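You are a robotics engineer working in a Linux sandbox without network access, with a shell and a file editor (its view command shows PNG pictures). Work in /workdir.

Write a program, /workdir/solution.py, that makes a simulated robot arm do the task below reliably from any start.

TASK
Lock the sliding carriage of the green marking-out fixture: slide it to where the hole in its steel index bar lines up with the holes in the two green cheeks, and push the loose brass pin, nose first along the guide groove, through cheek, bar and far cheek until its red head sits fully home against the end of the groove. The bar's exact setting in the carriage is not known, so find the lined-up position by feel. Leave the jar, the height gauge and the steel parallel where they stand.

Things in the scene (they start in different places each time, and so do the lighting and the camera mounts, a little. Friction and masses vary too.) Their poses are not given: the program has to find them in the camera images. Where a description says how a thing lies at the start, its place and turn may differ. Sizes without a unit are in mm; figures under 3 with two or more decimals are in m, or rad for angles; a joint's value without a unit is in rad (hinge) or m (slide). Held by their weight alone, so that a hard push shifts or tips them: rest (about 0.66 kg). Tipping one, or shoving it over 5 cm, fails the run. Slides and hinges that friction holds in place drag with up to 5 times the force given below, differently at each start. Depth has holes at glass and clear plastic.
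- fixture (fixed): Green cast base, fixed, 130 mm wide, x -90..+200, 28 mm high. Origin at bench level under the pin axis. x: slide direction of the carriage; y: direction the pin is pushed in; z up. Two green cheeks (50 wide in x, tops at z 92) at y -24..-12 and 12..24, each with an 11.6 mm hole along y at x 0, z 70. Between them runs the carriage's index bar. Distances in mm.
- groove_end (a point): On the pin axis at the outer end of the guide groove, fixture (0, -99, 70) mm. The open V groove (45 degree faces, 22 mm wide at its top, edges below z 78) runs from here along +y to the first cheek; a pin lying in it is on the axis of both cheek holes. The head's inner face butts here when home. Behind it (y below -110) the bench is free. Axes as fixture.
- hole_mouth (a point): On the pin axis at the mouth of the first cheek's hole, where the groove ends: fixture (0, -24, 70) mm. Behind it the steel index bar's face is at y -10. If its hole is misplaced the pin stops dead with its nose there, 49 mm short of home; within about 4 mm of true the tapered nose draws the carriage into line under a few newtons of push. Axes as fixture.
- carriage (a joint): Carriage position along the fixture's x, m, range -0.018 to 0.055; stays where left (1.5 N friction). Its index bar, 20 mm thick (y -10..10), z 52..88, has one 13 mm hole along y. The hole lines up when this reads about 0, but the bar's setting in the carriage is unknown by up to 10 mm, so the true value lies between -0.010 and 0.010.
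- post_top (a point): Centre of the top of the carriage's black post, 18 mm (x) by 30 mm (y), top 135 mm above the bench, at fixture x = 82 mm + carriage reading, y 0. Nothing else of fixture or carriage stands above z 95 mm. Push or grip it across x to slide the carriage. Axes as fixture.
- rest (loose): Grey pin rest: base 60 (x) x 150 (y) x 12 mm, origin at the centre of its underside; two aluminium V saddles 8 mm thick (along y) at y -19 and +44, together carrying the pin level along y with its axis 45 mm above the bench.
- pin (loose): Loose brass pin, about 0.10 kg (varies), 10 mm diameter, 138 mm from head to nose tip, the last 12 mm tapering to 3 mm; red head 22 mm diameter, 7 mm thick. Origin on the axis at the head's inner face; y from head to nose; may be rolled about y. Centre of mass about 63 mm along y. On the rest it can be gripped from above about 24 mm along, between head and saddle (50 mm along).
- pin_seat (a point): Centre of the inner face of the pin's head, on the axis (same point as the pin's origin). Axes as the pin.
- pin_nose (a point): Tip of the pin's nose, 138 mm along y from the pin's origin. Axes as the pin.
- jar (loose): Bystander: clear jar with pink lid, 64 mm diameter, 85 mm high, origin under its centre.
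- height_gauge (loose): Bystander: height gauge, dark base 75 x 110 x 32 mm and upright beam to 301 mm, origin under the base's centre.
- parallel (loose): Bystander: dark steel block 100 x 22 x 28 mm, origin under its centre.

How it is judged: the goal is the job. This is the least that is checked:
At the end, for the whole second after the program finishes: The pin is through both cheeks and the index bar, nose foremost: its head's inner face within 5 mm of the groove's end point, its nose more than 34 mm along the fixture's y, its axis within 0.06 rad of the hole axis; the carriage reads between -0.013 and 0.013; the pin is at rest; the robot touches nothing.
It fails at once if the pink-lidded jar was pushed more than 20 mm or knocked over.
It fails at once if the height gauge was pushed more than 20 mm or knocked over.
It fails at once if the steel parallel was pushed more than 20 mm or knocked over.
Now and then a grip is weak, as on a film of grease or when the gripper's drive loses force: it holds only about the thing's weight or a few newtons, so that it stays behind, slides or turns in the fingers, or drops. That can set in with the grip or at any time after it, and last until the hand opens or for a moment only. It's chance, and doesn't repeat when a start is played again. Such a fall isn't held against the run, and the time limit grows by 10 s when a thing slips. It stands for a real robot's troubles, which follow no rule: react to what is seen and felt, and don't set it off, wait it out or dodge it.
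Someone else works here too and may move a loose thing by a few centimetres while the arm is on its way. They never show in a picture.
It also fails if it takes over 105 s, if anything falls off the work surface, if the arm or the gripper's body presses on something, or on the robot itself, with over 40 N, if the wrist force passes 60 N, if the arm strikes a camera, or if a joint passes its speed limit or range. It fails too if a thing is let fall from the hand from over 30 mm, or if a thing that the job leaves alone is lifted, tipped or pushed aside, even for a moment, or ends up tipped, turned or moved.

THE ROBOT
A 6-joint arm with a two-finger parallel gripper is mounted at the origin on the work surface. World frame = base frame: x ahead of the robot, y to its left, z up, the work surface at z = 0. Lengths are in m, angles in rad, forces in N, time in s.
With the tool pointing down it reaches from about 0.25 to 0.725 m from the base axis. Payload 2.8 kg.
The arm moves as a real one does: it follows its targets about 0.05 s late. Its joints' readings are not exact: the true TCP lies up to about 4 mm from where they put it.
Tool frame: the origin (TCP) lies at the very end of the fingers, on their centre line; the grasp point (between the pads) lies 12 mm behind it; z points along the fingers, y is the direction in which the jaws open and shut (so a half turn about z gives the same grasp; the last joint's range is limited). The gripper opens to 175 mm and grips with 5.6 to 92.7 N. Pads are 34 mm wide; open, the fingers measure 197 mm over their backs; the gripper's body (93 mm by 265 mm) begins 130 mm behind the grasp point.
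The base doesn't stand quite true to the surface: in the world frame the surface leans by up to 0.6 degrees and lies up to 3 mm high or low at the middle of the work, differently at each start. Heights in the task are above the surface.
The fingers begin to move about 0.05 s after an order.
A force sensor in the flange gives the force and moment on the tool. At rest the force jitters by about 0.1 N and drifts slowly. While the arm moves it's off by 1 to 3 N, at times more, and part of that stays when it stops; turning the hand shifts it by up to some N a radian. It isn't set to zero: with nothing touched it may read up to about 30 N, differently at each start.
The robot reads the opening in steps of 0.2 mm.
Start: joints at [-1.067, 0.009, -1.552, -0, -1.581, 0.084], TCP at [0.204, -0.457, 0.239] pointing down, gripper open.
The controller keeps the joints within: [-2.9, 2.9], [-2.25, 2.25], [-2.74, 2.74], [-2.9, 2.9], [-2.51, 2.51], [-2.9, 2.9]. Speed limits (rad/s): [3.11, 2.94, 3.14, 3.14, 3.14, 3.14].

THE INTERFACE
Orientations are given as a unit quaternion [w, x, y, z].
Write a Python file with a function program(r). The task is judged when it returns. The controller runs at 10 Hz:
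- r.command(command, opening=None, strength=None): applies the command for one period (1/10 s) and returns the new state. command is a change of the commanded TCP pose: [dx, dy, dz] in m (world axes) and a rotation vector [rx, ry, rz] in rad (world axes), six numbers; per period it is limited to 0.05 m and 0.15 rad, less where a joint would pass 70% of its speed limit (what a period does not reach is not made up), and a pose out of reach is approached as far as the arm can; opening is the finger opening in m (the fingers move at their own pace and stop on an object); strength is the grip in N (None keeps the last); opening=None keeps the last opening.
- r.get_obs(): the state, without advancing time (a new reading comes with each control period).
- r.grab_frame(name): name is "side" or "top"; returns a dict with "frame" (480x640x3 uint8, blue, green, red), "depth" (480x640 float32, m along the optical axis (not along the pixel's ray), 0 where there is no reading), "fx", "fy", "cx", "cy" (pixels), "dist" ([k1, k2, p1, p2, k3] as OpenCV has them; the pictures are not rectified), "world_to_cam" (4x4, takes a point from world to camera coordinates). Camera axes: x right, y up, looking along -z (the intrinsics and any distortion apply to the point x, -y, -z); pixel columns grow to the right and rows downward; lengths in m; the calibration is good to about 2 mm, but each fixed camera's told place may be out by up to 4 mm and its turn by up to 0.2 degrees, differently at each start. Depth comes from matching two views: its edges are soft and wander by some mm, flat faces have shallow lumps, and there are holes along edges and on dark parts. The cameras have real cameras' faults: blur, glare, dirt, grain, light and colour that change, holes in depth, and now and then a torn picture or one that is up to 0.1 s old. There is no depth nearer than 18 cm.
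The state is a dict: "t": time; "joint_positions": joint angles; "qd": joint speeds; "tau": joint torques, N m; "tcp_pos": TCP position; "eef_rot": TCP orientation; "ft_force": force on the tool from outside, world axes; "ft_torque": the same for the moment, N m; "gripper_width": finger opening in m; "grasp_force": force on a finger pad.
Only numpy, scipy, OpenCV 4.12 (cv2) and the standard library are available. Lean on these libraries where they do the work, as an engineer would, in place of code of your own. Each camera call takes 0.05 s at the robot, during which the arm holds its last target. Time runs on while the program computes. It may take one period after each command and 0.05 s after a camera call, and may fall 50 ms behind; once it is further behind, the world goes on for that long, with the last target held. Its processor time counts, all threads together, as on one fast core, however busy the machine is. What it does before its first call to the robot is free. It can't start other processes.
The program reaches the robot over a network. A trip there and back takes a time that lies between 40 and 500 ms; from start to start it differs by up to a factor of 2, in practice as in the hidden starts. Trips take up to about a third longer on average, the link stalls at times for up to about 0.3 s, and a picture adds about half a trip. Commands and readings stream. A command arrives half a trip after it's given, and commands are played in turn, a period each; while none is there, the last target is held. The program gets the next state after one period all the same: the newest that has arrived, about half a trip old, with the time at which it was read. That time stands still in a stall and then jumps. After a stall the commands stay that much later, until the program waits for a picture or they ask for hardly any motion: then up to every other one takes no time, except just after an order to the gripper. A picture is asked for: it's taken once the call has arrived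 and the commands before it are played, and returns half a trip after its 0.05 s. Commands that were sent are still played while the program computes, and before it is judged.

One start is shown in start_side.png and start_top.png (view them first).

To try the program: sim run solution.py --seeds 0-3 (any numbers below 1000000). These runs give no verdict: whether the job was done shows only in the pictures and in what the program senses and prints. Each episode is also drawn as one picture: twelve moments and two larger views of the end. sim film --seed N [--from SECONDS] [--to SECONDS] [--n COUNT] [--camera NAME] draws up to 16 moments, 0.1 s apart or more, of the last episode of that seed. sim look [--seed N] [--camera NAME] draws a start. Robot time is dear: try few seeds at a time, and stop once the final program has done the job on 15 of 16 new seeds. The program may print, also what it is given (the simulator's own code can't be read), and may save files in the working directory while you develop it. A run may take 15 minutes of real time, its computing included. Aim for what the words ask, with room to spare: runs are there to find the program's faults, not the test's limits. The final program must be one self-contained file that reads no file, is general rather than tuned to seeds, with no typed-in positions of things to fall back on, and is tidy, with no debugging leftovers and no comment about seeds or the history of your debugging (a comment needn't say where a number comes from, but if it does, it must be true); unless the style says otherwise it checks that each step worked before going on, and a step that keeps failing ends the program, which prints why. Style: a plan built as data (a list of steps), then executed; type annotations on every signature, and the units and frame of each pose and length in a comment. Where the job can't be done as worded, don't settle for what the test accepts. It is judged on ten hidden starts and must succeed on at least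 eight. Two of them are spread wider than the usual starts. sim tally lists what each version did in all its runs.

View /workdir/start_side.png

View /workdir/start_top.png

```bash
cd /workdir; ls -la; sim --help; sim run --help; sim look --help; sim film --help; nproc; python3 -V; python3 -c "import matplotlib"
```

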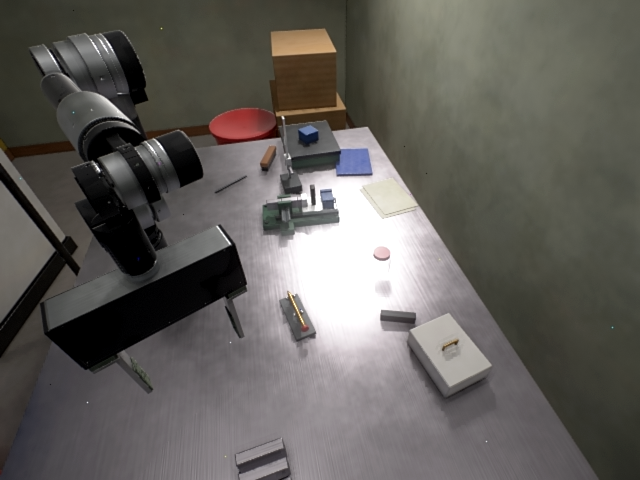

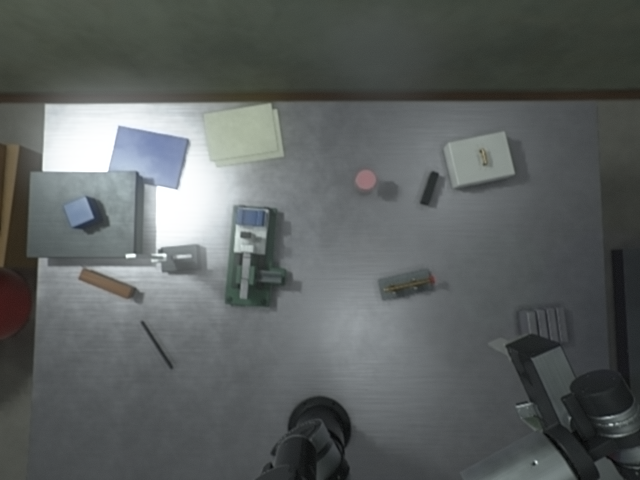

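```text
total 628
drwxr-xr-x  3 agent agent   4096 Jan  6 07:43 .
drwxr-xr-x 23 root  root    4096 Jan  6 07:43 ..
drwxr-xr-x  2 agent agent   4096 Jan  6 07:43 pics
-rw-r--r--  1 agent agent 325671 Jan  1  1970 start_side.png
-rw-r--r--  1 agent agent 302362 Jan  1  1970 start_top.png
usage: sim [-h] {run,look,film,tally} ...

positional arguments:
  {run,look,film,tally}

options:
  -h, --help            show this help message and exit
usage: sim run [-h] [--seeds SEEDS] [--film] program

positional arguments:
  program

options:
  -h, --help     show this help message and exit
  --seeds SEEDS
  --film
usage: sim look [-h] [--seed SEED] [--camera CAMERA]

options:
  -h, --help       show this help message and exit
  --seed SEED
  --camera CAMERA
usage: sim film [-h] [--seed SEED] [--from START] [--to STOP] [--n N]
                [--camera CAMERA]

options:
  -h, --help       show this help message and exit
  --seed SEED
  --from START
  --to STOP
  --n N
  --camera CAMERA
4
Python 3.13.15
Traceback (most recent call last):
  File "<string>", line 1, in <module>
    import matplotlib
ModuleNotFoundError: No module named 'matplotlib'
```

```bash
cd /workdir; mkdir -p data; cat > cap.py <<'E'
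import numpy as np, pickle, time, os
def program(r):
    o=r.get_obs(); print(o)
    fr=[]
    for i in range(3):
        for n in ("top","side"):
            f=r.grab_frame(n); f['name']=n; fr.append(f); print(n,r.get_obs()['t'])
    k=len(os.listdir('data'))
    pickle.dump(fr,open(f'data/cap_{time.time():.3f}.pkl','wb'))
    for f in fr[:2]: print({k:v for k,v in f.items() if k not in('frame','depth')})
E
sim run cap.py --seeds 0-3; ls data pics; sim tally
```

```text
seed 0: ran (3.16 s)
  peaks (forces smoothed over 0.04 s; joint_speed as a share of its limit): {'wrist_N': 0.04, 'joint_speed': 0.0}
  printed:
    {'t': 0.0, 'joint_positions': array([-1.06741151e+00,  8.91634184e-03, -1.55231830e+00,  1.15426152e-04,
           -1.58090618e+00,  8.35669423e-02]), 'qd': array([ 6.24550865e-04, -2.18992024e-04, -2.79759496e-04, -2.49896888e-04,
           -7.54886888e-04,  3.54063565e-05]), 'tau': array([-7.94491094e-02, -2.57273092e+01,  3.14709114e+01, -1.20671082e+00,
            4.24978131e-02,  5.25009848e-03]), 'tcp_pos': array([ 0.2037787 , -0.456503  ,  0.23824601]), 'eef_rot': array([-1.80321860e-04,  8.38926420e-01, -5.44244782e-01, -2.14324935e-04]), 'ft_force': array([  3.8161057 ,   7.20470724, -12.05960112]), 'ft_torque': array([ 0.23196948, -0.01316788,  0.06661151]), 'grasp_force': 0.0, 'gripper_width': 0.174933}
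    top 0.2167
    side 0.5333
    top 0.825
    side 1.15
    top 1.425
    side 1.75
    {'fx': 426.4266666666666, 'fy': 426.4266666666666, 'cx': 319.5, 'cy': 239.5, 'dist': array([-0.05,  0.06,  0.  ,  0.  ,  0.  ]), 'world_to_cam': array([[-0.00593201, -0.99997691, -0.00331652, -0.02493814],
           [ 0.99730248, -0.00615873,  0.07314259, -0.5606665 ],
           [-0.07316133, -0.00287369,  0.99731598, -1.22256607],
           [ 0.        ,  0.        ,  0.        ,  1.        ]]), 'name': 'top'}
    {'fx': 352.16666666666663, 'fy': 352.16666666666663, 'cx': 328.5466666666667, 'cy': 232.38666666666666, 'dist': array([0., 0., 0., 0., 0.]), 'world_to_cam': array([[ 0.98490005, -0.17301984,  0.00600209, -0.55409779],
           [ 0.11453606,  0.67720019,  0.72682969, -0.12198952],
           [-0.12982058, -0.71516714,  0.68679151, -1.1575492 ],
           [ 0.        ,  0.        ,  0.        ,  1.        ]]), 'name': 'side'}
seed 1: ran (2.86 s)
  peaks (forces smoothed over 0.04 s; joint_speed as a share of its limit): {'wrist_N': 0.03, 'joint_speed': 0.0}
  printed:
    {'t': 0.0, 'joint_positions': array([-1.06740027e+00,  8.93140402e-03, -1.55233834e+00,  9.55997365e-05,
           -1.58090055e+00,  8.36076626e-02]), 'qd': array([ 2.88708105e-05,  3.16731071e-04,  1.11846708e-05, -1.33200454e-04,
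            1.01991953e-03,  1.19461900e-03]), 'tau': array([ 1.93067374e-01, -2.58017055e+01,  3.14688151e+01, -1.15667263e+00,
            5.24767340e-02,  1.23307040e-02]), 'tcp_pos': array([ 0.20377361, -0.45649886,  0.23822958]), 'eef_rot': array([-1.78541322e-04,  8.38918341e-01, -5.44257229e-01, -2.32005298e-04]), 'ft_force': array([ 1.03702648, -6.96103744, -3.11222913]), 'ft_torque': array([0.0265058 , 0.00750859, 0.00764302]), 'grasp_force': 0.0, 'gripper_width': 0.174933}
    top 0.1917
    side 0.4083
    top 0.725
    side 0.9833
    top 1.2417
    side 1.4667
    {'fx': 426.4266666666666, 'fy': 426.4266666666666, 'cx': 319.5, 'cy': 239.5, 'dist': array([-0.05,  0.06,  0.  ,  0.  ,  0.  ]), 'world_to_cam': array([[-2.02128776e-02, -9.99795617e-01, -4.04541078e-04,
            -4.45122899e-03],
           [ 9.97010952e-01, -2.01867555e-02,  7.45765104e-02,
            -5.59339770e-01],
           [-7.45694346e-02,  1.10407399e-03,  9.97215213e-01,
            -1.24258126e+00],
           [ 0.00000000e+00,  0.00000000e+00,  0.00000000e+00,
             1.00000000e+00]]), 'name': 'top'}
    {'fx': 352.16666666666663, 'fy': 352.16666666666663, 'cx': 328.5466666666667, 'cy': 232.38666666666666, 'dist': array([0., 0., 0., 0., 0.]), 'world_to_cam': array([[ 0.9801785 , -0.19614434, -0.02788373, -0.54385965],
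           [ 0.15694276,  0.68284798,  0.71350375, -0.14997304],
           [-0.12090938, -0.70373719,  0.70009635, -1.16073405],
           [ 0.        ,  0.        ,  0.        ,  1.        ]]), 'name': 'side'}
seed 2: ran (3.05 s)
  peaks (forces smoothed over 0.04 s; joint_speed as a share of its limit): {'wrist_N': 0.05, 'joint_speed': 0.0}
  printed:
    {'t': 0.0, 'joint_positions': array([-1.06737402e+00,  8.93086350e-03, -1.55298952e+00,  1.15289558e-04,
           -1.58091855e+00,  8.36202027e-02]), 'qd': array([-0.00012157, -0.00031423, -0.00036575,  0.00041296,  0.00206201,
           -0.00049199]), 'tau': array([-1.41979107e-01, -2.57421790e+01,  2.56992445e+01, -1.21828006e+00,
            4.43183192e-02, -9.52543222e-03]), 'tcp_pos': array([ 0.2036627 , -0.45625377,  0.2379066 ]), 'eef_rot': array([-3.45106121e-04,  8.38921986e-01, -5.44251329e-01, -5.22042716e-04]), 'ft_force': array([ -0.28648125,  -2.57647147, -10.3738617 ]), 'ft_torque': array([ 0.06808702, -0.15284109,  0.03755624]), 'grasp_force': 0.0, 'gripper_width': 0.174933}
    top 0.2583
    side 0.5333
    top 0.8083
    side 1.1167
    top 1.3833
    side 1.675
    {'fx': 426.4266666666666, 'fy': 426.4266666666666, 'cx': 319.5, 'cy': 239.5, 'dist': array([-0.05,  0.06,  0.  ,  0.  ,  0.  ]), 'world_to_cam': array([[ 0.01488108, -0.99970762,  0.01905838, -0.03737627],
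           [ 0.99673042,  0.01634526,  0.0791284 , -0.56161698],
           [-0.07941677,  0.01781855,  0.99668223, -1.24163439],
           [ 0.        ,  0.        ,  0.        ,  1.        ]]), 'name': 'top'}
    {'fx': 352.16666666666663, 'fy': 352.16666666666663, 'cx': 328.5466666666667, 'cy': 232.38666666666666, 'dist': array([0., 0., 0., 0., 0.]), 'world_to_cam': array([[ 0.98138992, -0.1917615 ,  0.01006735, -0.56289521],
           [ 0.12936304,  0.69897473,  0.7033488 , -0.12092779],
           [-0.14191204, -0.68895708,  0.7107736 , -1.16391631],
           [ 0.        ,  0.        ,  0.        ,  1.        ]]), 'name': 'side'}
seed 3: ran (2.63 s)
  peaks (forces smoothed over 0.04 s; joint_speed as a share of its limit): {'wrist_N': 0.03, 'joint_speed': 0.0}
  printed:
    {'t': 0.0, 'joint_positions': array([-1.06738775e+00,  8.93287406e-03, -1.55234109e+00,  1.15674621e-04,
           -1.58087637e+00,  8.35996050e-02]), 'qd': array([-0.00051222,  0.00055398,  0.00129041,  0.00041967, -0.00040844,
           -0.00047489]), 'tau': array([-2.42849553e-01, -2.60572270e+01,  3.14310970e+01, -1.22850399e+00,
            1.79615491e-02, -1.95950139e-03]), 'tcp_pos': array([ 0.20379066, -0.45649996,  0.23822647]), 'eef_rot': array([-1.82672384e-04,  8.38923996e-01, -5.44248517e-01, -2.18464982e-04]), 'ft_force': array([3.42880879, 0.05420475, 0.45301017]), 'ft_torque': array([-0.01100142, -0.04321909,  0.03410153]), 'grasp_force': 0.0, 'gripper_width': 0.174933}
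    top 0.1583
    side 0.375
    top 0.625
    side 0.825
    top 1.0333
    side 1.275
    {'fx': 426.4266666666666, 'fy': 426.4266666666666, 'cx': 319.5, 'cy': 239.5, 'dist': array([-0.05,  0.06,  0.  ,  0.  ,  0.  ]), 'world_to_cam': array([[ 0.02344616, -0.99964683, -0.01250968, -0.0126296 ],
           [ 0.99800816,  0.02267102,  0.05887048, -0.53863072],
           [-0.05856608, -0.01386504,  0.99818724, -1.25224401],
           [ 0.        ,  0.        ,  0.        ,  1.        ]]), 'name': 'top'}
    {'fx': 352.16666666666663, 'fy': 352.16666666666663, 'cx': 328.5466666666667, 'cy': 232.38666666666666, 'dist': array([0., 0., 0., 0., 0.]), 'world_to_cam': array([[ 0.98253687, -0.1852947 ,  0.01694637, -0.53973468],
           [ 0.11654155,  0.68384156,  0.720263  , -0.12127683],
           [-0.14504954, -0.70571   ,  0.69349407, -1.13316478],
           [ 0.        ,  0.        ,  0.        ,  1.        ]]), 'name': 'side'}
4 run
data:
cap_1799221548.164.pkl
cap_1799221548.498.pkl
cap_1799221548.546.pkl
cap_1799221548.733.pkl

pics:
version 1, cap.py: 4 runs, on seeds 0-3; peak wrist force 0 N, highest fall 0 mm, largest shift of a thing to be left alone 0 mm
The program as it stands hasn't run.
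```

```bash
cd /workdir; i=0; for f in data/cap_17*; do mv $f data/c$i.pkl; i=$((i+1)); done
cat > v.py <<'E'
import pickle,cv2,numpy as np,glob
rows=[]
for i in range(4):
    fr=pickle.load(open(f'data/c{i}.pkl','rb'))
    rows.append(np.hstack([fr[0]['frame'],fr[1]['frame']]))
    print(fr[0]['world_to_cam'][0], np.linalg.inv(fr[0]['world_to_cam'])[:3,3],np.linalg.inv(fr[1]['world_to_cam'])[:3,3])
cv2.imwrite('o.png',np.vstack(rows))
E
python3 v.py; sim look --seed 4; ls pics
```

View /workdir/o.png

```text
[ 0.02344616 -0.99964683 -0.01250968 -0.0126296 ] [ 0.46451494 -0.01777626  1.28152546] [ 0.38007797 -0.81676156  0.88234081]
[ 0.01488108 -0.99970762  0.01905838 -0.03737627] [ 0.46173032 -0.00606144  1.28266712] [ 0.40288953 -0.82530454  0.91800227]
[-2.02128776e-02 -9.99795617e-01 -4.04541078e-04 -4.45122899e-03] [ 0.46491932 -0.01436967  1.28083274] [ 0.41627309 -0.82111792  0.90446716]
[-0.00593201 -0.99997691 -0.00331652 -0.02493814] [ 0.4695616  -0.03190384  1.26021057] [ 0.40942944 -0.84109974  0.88698631]
picture: /workdir/pics/look_1.png
look_1.png
```

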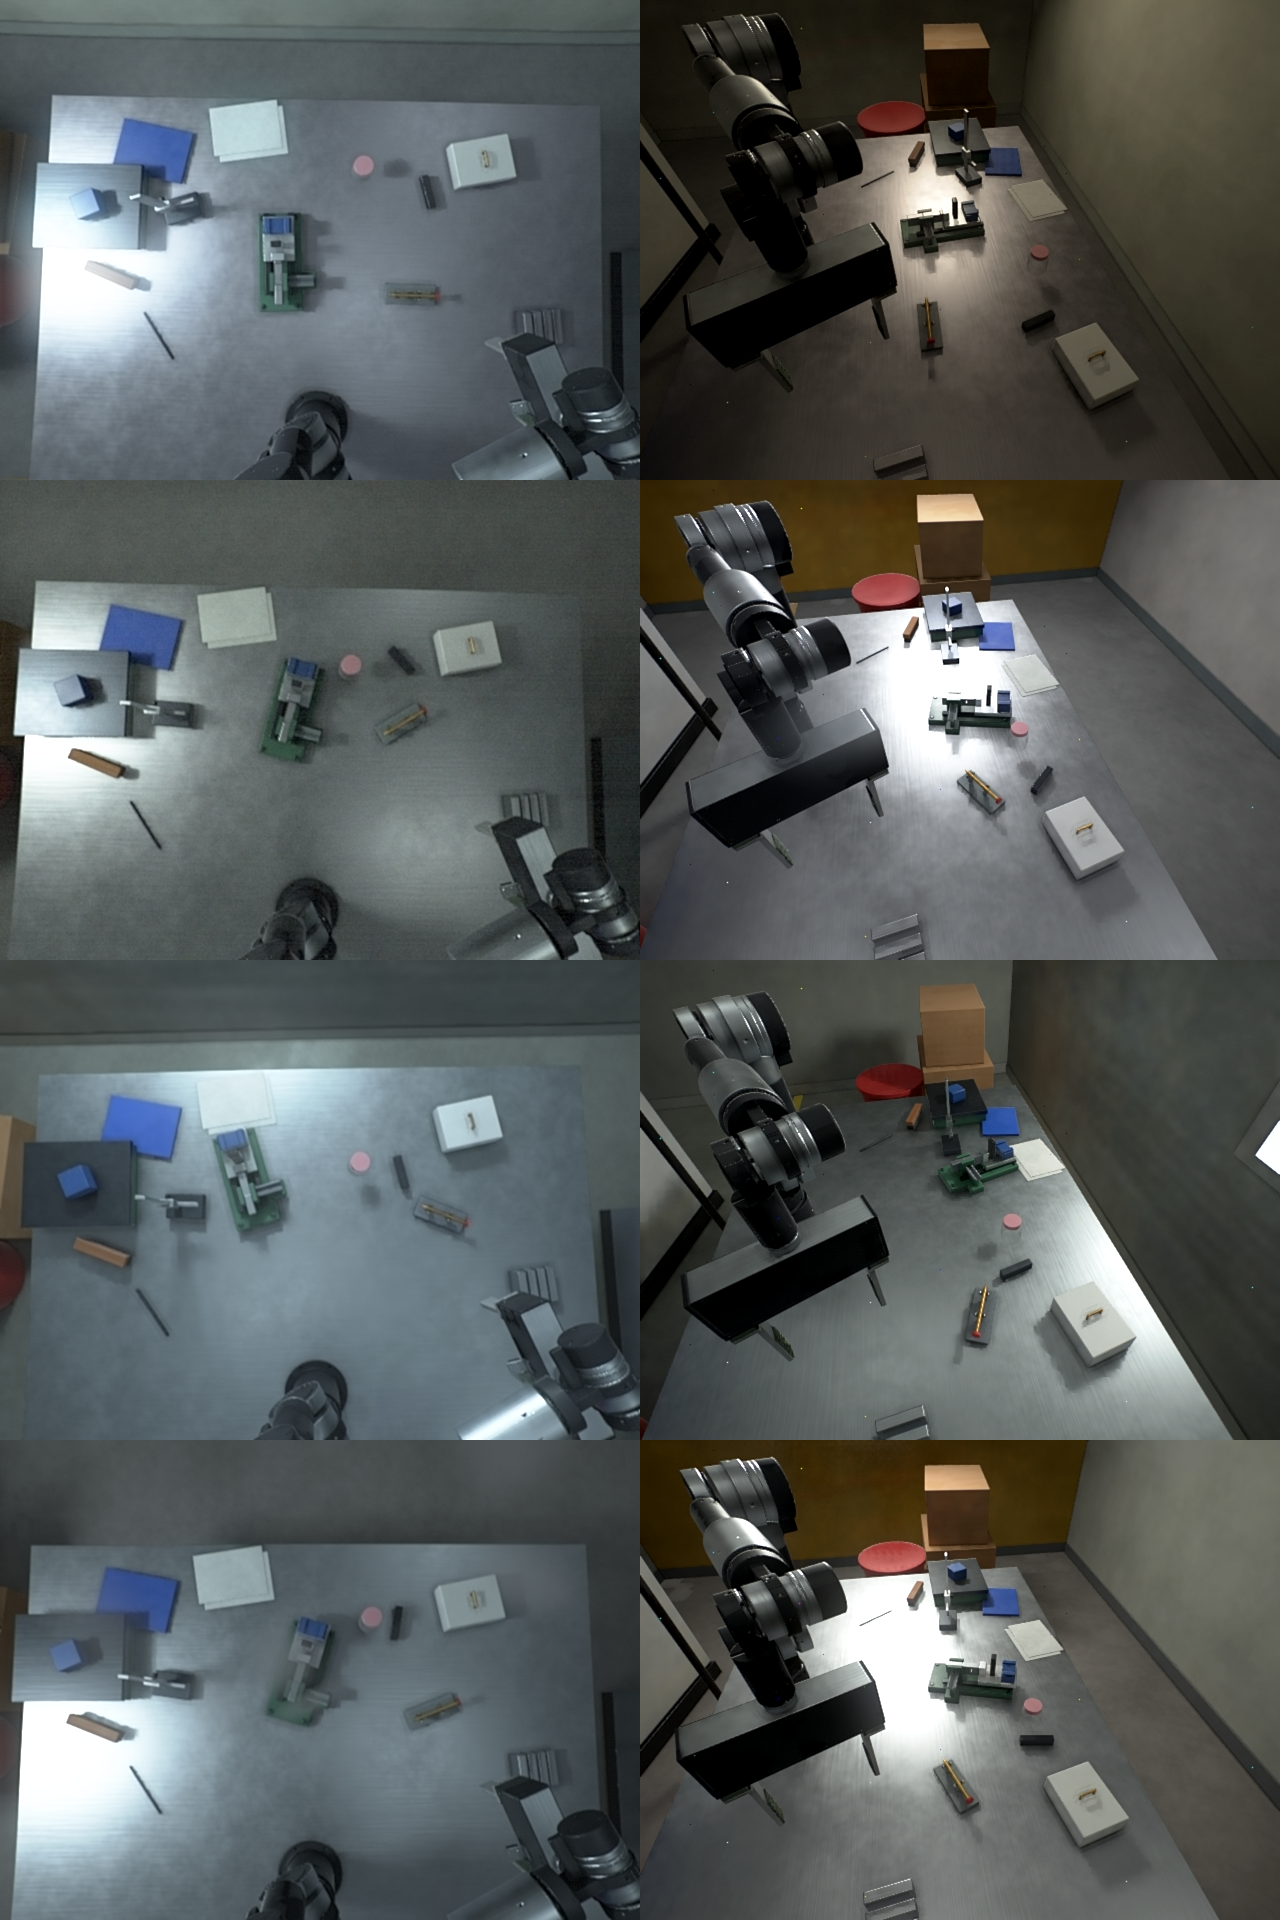

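```bash
cd /workdir; cat > lib.py <<'E'
import pickle,cv2,numpy as np
def cloud(f):
    h,w=f['depth'].shape
    u,v=np.meshgrid(np.arange(w),np.arange(h))
    K=np.array([[f['fx'],0,f['cx']],[0,f['fy'],f['cy']],[0,0,1]])
    n=cv2.undistortPoints(np.stack([u,v],-1).reshape(-1,1,2).astype(float),K,f['dist']).reshape(h,w,2)
    d=f['depth']
    pc=np.stack([n[...,0]*d,-n[...,1]*d,-d],-1)
    T=np.linalg.inv(f['world_to_cam'])
    P=pc@T[:3,:3].T+T[:3,3]
    P[d==0]=np.nan
    return P
def hv(z,lo=-0.01,hi=0.14):
    im=cv2.applyColorMap(np.clip((np.nan_to_num(z)-lo)/(hi-lo)*255,0,255).astype(np.uint8),cv2.COLORMAP_TURBO); im[np.isnan(z)]=0; return im
E
cat > v.py <<'E'
from lib import *
c=[((285,262),(303,228)),((295,228),(330,232)),((250,218),(335,210)),((300,230),(333,240))]
rows=[]
for i in range(4):
    fr=pickle.load(open(f'data/c{i}.pkl','rb'))
    row=[]
    for k in (0,1):
        x,y=c[i][k]; s=62 if k==0 else 52
        im=np.mean([f['frame'] for f in fr[k::2]],0).astype(np.uint8)
        z=cloud(fr[k])[...,2]
        row+= [cv2.resize(im[y-s:y+s,x-s:x+s],(480,480),interpolation=cv2.INTER_CUBIC),cv2.resize(hv(z)[y-s:y+s,x-s:x+s],(480,480),interpolation=cv2.INTER_NEAREST)]
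    rows.append(np.hstack(row))
cv2.imwrite('o.png',np.vstack(rows))
c=[((412,295),(290,322)),((400,243),(342,310)),((440,255),(340,355)),((432,270),(316,345))]
rows=[]
for i in range(4):
    fr=pickle.load(open(f'data/c{i}.pkl','rb'))
    row=[]
    for k in (0,1):
        x,y=c[i][k]; s=40
        im=np.mean([f['frame'] for f in fr[k::2]],0).astype(np.uint8)
        z=cloud(fr[k])[...,2]
        row+= [cv2.resize(im[y-s:y+s,x-s:x+s],(400,400),interpolation=cv2.INTER_CUBIC),cv2.resize(hv(z,-.01,.06)[y-s:y+s,x-s:x+s],(400,400),interpolation=cv2.INTER_NEAREST)]
    rows.append(np.hstack(row))
cv2.imwrite('o2.png',np.vstack(rows))
E
python3 v.py
```

View /workdir/o.png

View /workdir/o2.png

View /workdir/pics/look_1.png

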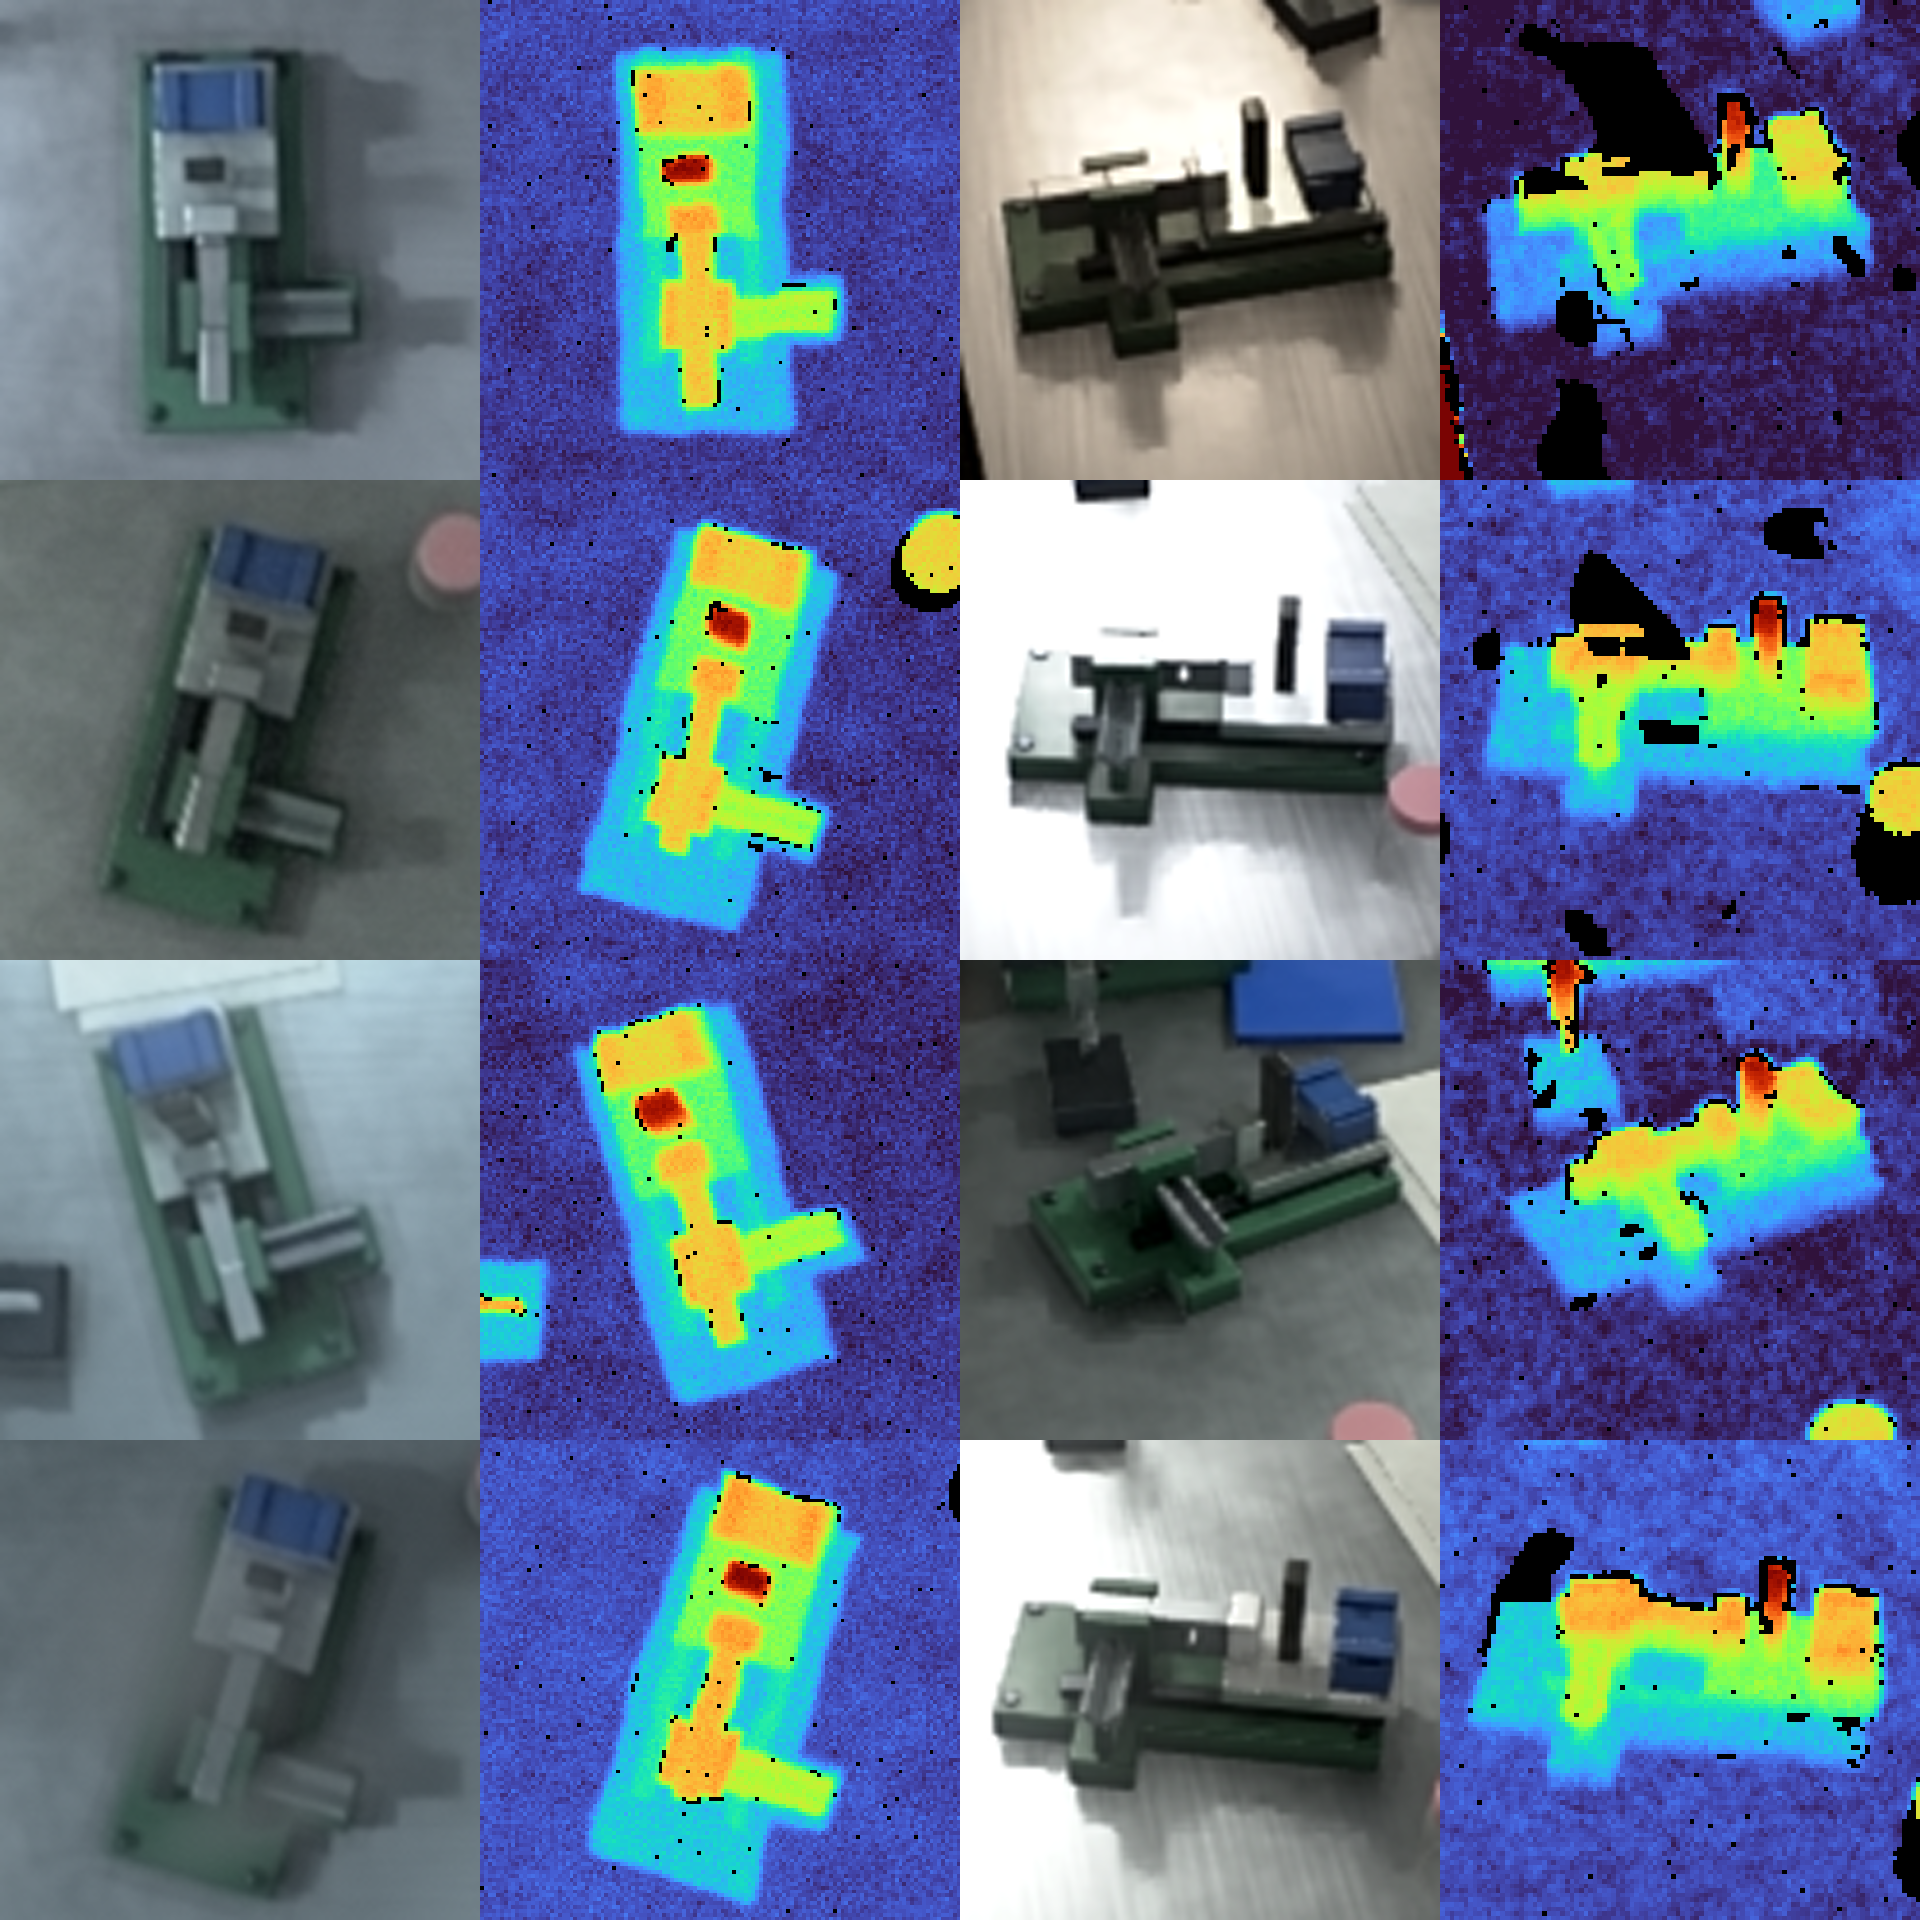

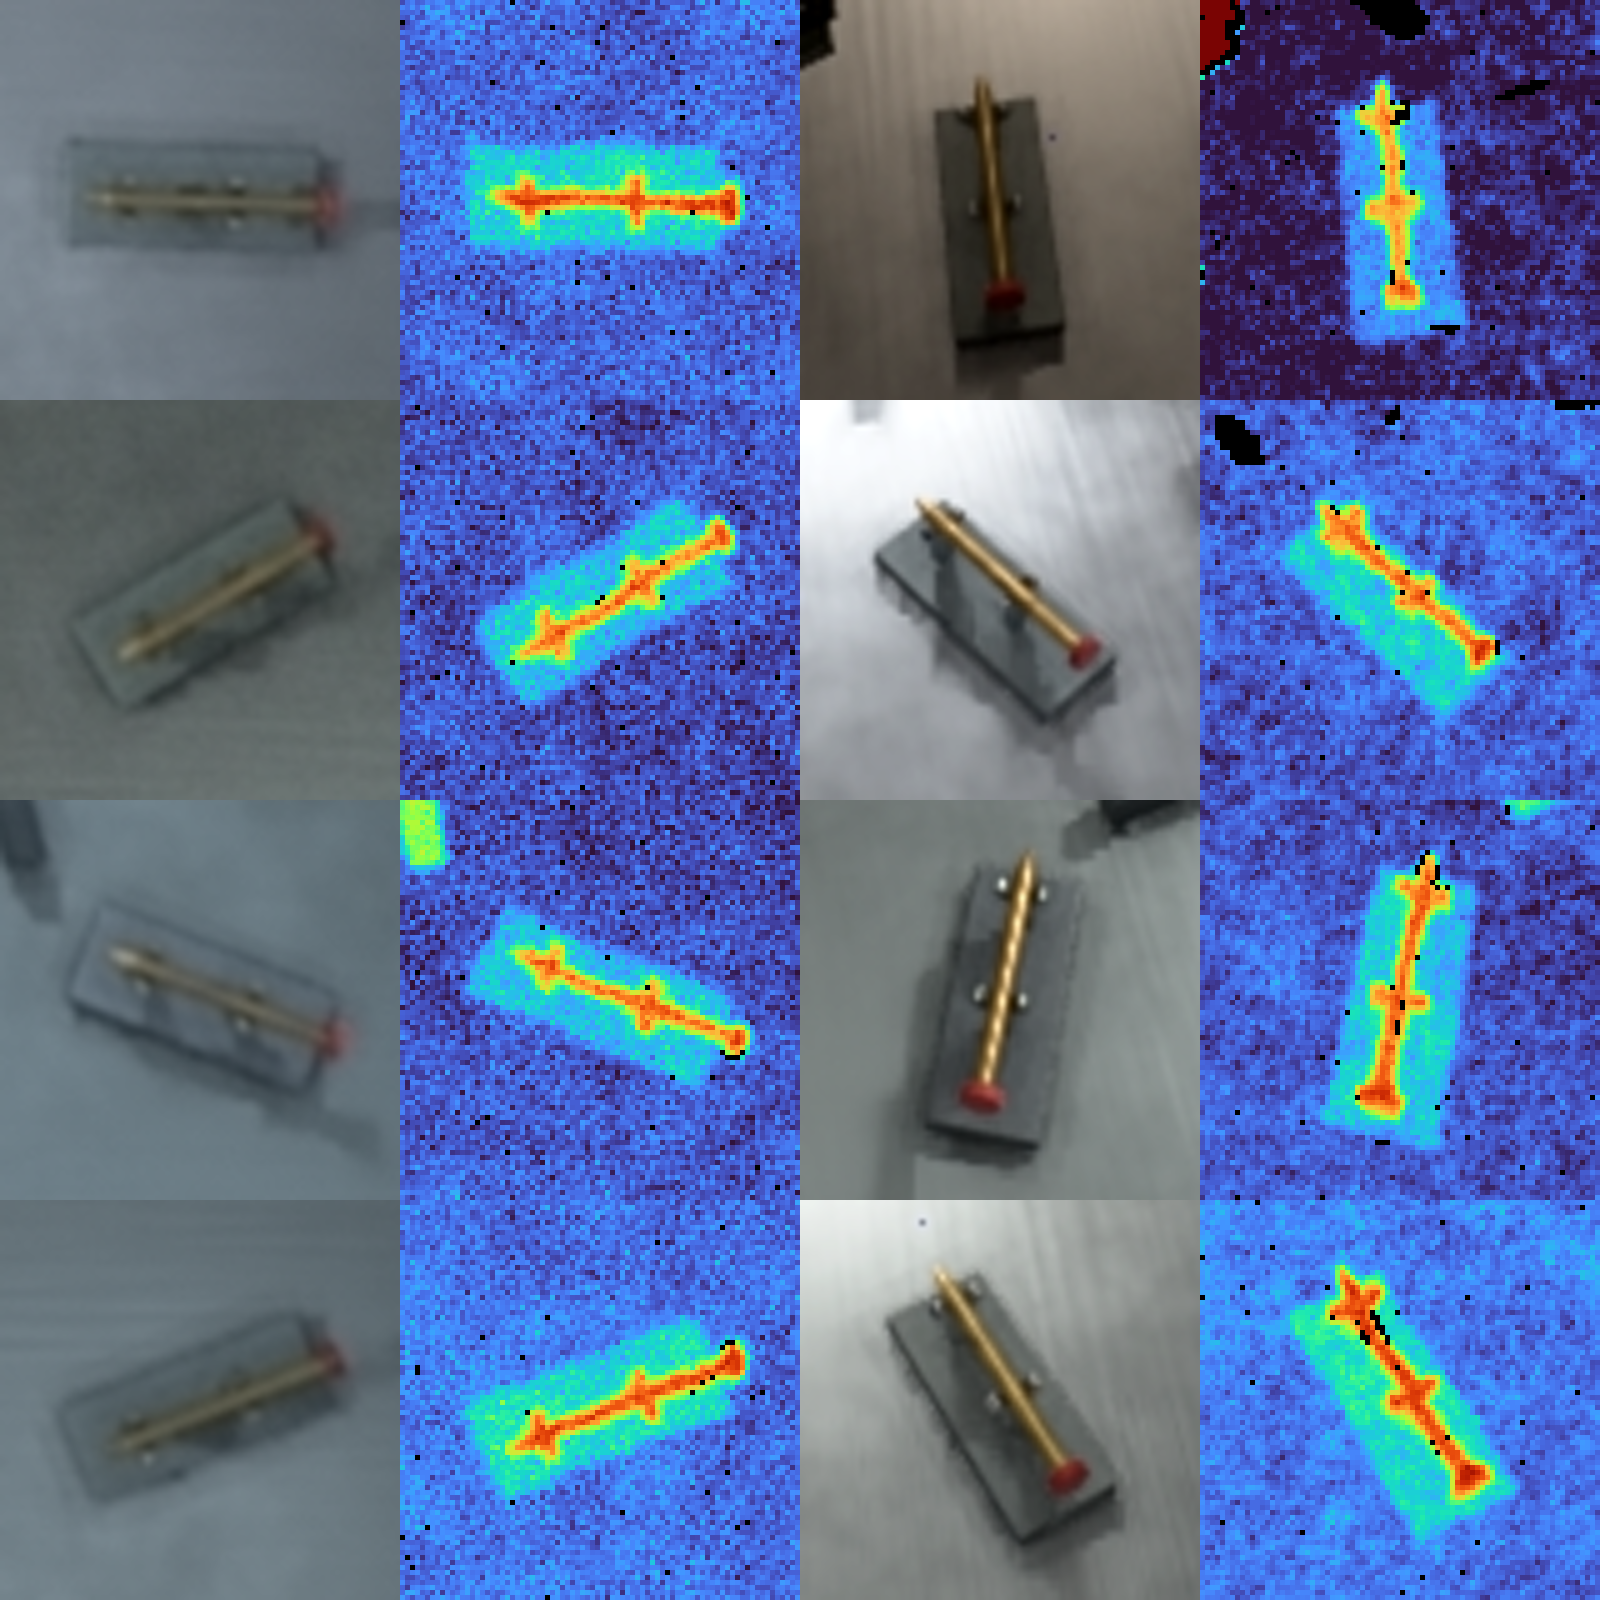

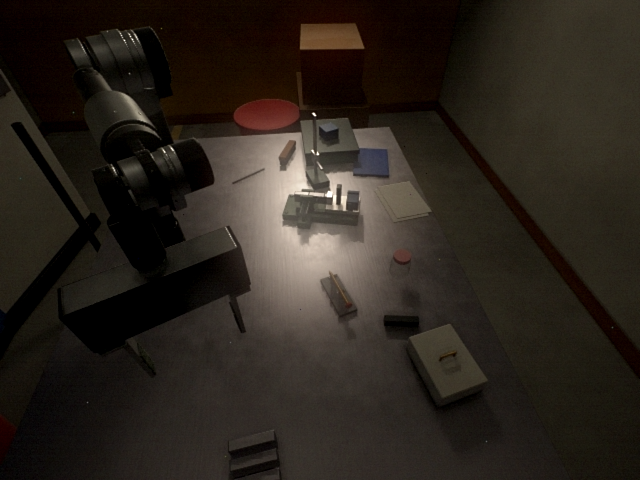

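```bash
cd /workdir; cat > g.py <<'E'
from lib import *
from scipy.optimize import least_squares
from scipy.special import ndtr
from scipy.interpolate import griddata
def plane(P):
    m=(P[...,0]>.2)&(P[...,0]<.8)&(abs(P[...,1])<.45)&(abs(P[...,2])<.02)
    Q=P[m][::5]; A=np.c_[Q[:,:2],np.ones(len(Q))]; k=np.ones(len(Q),bool)
    for t in (.006,.004,.004,.004):
        c=np.linalg.lstsq(A[k],Q[k,2],rcond=None)[0]; k=abs(A@c-Q[:,2])<t
    return c,np.std((A@c-Q[:,2])[k])
def model(x,y,c):
    B=[(-90,200,-65,65,28),(-25,25,-110,-65,28),(-15,15,-99,-24,73),(-25,25,-24,24,90),(-80+c,60+c,-10,10,88),(45+c,165+c,-45,45,60),(73+c,91+c,-15,15,135)]
    h=0*x
    for a,b,d,e,z in B:
        w=ndtr((x-a)/2)*ndtr((b-x)/2)*ndtr((y-d)/2)*ndtr((e-y)/2); h=h+w*np.maximum(z-h,0)
    return h
init=[(.39,.075,0),(.48,.03,-.25),(.55,.16,.3),(.40,.04,-.27)]
rows=[];rows2=[]
for i in range(4):
    fr=pickle.load(open(f'data/c{i}.pkl','rb'))
    out=[]
    for f in fr[0::2]:
        P=cloud(f); c,s=plane(P); H=P[...,2]-(P[...,0]*c[0]+P[...,1]*c[1]+c[2])
        m=(H>.12)&(H<.145)&(P[...,0]>.4)&(abs(P[...,1]-.08)<.2); post=np.median(P[m],0)
        a=init[i][2]; p0=[post[0]*1e3-100*np.cos(a),post[1]*1e3-100*np.sin(a),a,18]
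        m=np.hypot(P[...,0]-post[0]+.04,P[...,1]-post[1])<.2; Q=P[m]*1e3; h=H[m]*1e3
        def loc(p,Q):
            dx,dy=Q[...,0]-p[0],Q[...,1]-p[1]; return dx*np.cos(p[2])+dy*np.sin(p[2]),-dx*np.sin(p[2])+dy*np.cos(p[2])
        best=min((least_squares(lambda p:model(*loc(p,Q),p[3])-h,np.array(p0)+[-d,0,0,d],loss='soft_l1',f_scale=4,x_scale=[1,1,.01,1]) for d in(-25,0,25)),key=lambda r:r.cost); p=best.x
        print(i,c.round(4),round(s,4),p.round(3))
        x,y=loc(p,Q); gx,gy=np.meshgrid(np.arange(-110,230,.5),np.arange(90,-130,-.5))
        out.append(griddata((x,y),h,(gx,gy)))
    print(' side',plane(cloud(fr[1])))
    Z=np.nanmean(out,0); np.save(f'data/z{i}.npy',Z); np.save(f'data/p{i}.npy',p)
    im=hv(Z/1e3)
    for t in range(-100,230,20): cv2.line(im,((t+110)*2,0),((t+110)*2,440),(255,255,255) if t==0 else (90,90,90),1)
    for t in range(-120,90,20): cv2.line(im,(0,(90-t)*2),(680,(90-t)*2),(255,255,255) if t==0 else (90,90,90),1)
    rows.append(im)
cv2.imwrite('o.png',np.vstack([np.hstack(rows[:2]),np.hstack(rows[2:])]))
E
python3 g.py 2>&1 | grep -v -i warn
```

View /workdir/o.png

```text
  Z=np.nanmean(out,0); np.save(f'data/z{i}.npy',Z); np.save(f'data/p{i}.npy',p)
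0 [ 0.01    0.0003 -0.0051] 0.002 [4.15436e+02 1.12192e+02 5.00000e-02 2.30180e+01]
0 [ 0.0096  0.0004 -0.0047] 0.002 [4.14720e+02 1.11728e+02 5.50000e-02 2.36730e+01]
0 [ 0.0102  0.0005 -0.005 ] 0.002 [4.15276e+02 1.12485e+02 4.70000e-02 2.32490e+01]
 side (array([ 0.01011287, -0.0004064 , -0.01264045]), np.float64(0.0019483977772387696))
1 [ 0.0041  0.0072 -0.004 ] 0.002 [ 5.36535e+02  6.87780e+01 -2.46000e-01  3.95070e+01]
1 [ 0.0044  0.0067 -0.0041] 0.002 [ 5.36242e+02  6.90510e+01 -2.47000e-01  4.00770e+01]
1 [ 0.004   0.007  -0.0038] 0.002 [ 5.36502e+02  6.90570e+01 -2.51000e-01  3.84170e+01]
 side (array([ 0.00549589,  0.00810948, -0.00298316]), np.float64(0.001989420881270055))
2 [-0.0089  0.0029  0.0022] 0.002 [5.76461e+02 1.91093e+02 2.67000e-01 2.68310e+01]
2 [-0.0089  0.0029  0.0023] 0.002 [5.75690e+02 1.91132e+02 2.71000e-01 2.82120e+01]
2 [-0.0095  0.0035  0.0026] 0.002 [5.75678e+02 1.91028e+02 2.69000e-01 2.66860e+01]
 side (array([-0.00989024, -0.0006587 ,  0.00119653]), np.float64(0.001989219340878022))
3 [-0.0003  0.0069  0.003 ] 0.002 [ 5.28887e+02  4.36640e+01 -2.96000e-01  4.67190e+01]
3 [0.0001 0.007  0.0027] 0.002 [ 5.2930e+02  4.3449e+01 -2.9900e-01  4.4796e+01]
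3 [-0.0005  0.0069  0.003 ] 0.002 [ 5.29345e+02  4.39740e+01 -3.03000e-01  4.63250e+01]
 side (array([-0.0031329 ,  0.00803169,  0.00500049]), np.float64(0.001970554005805226))
```

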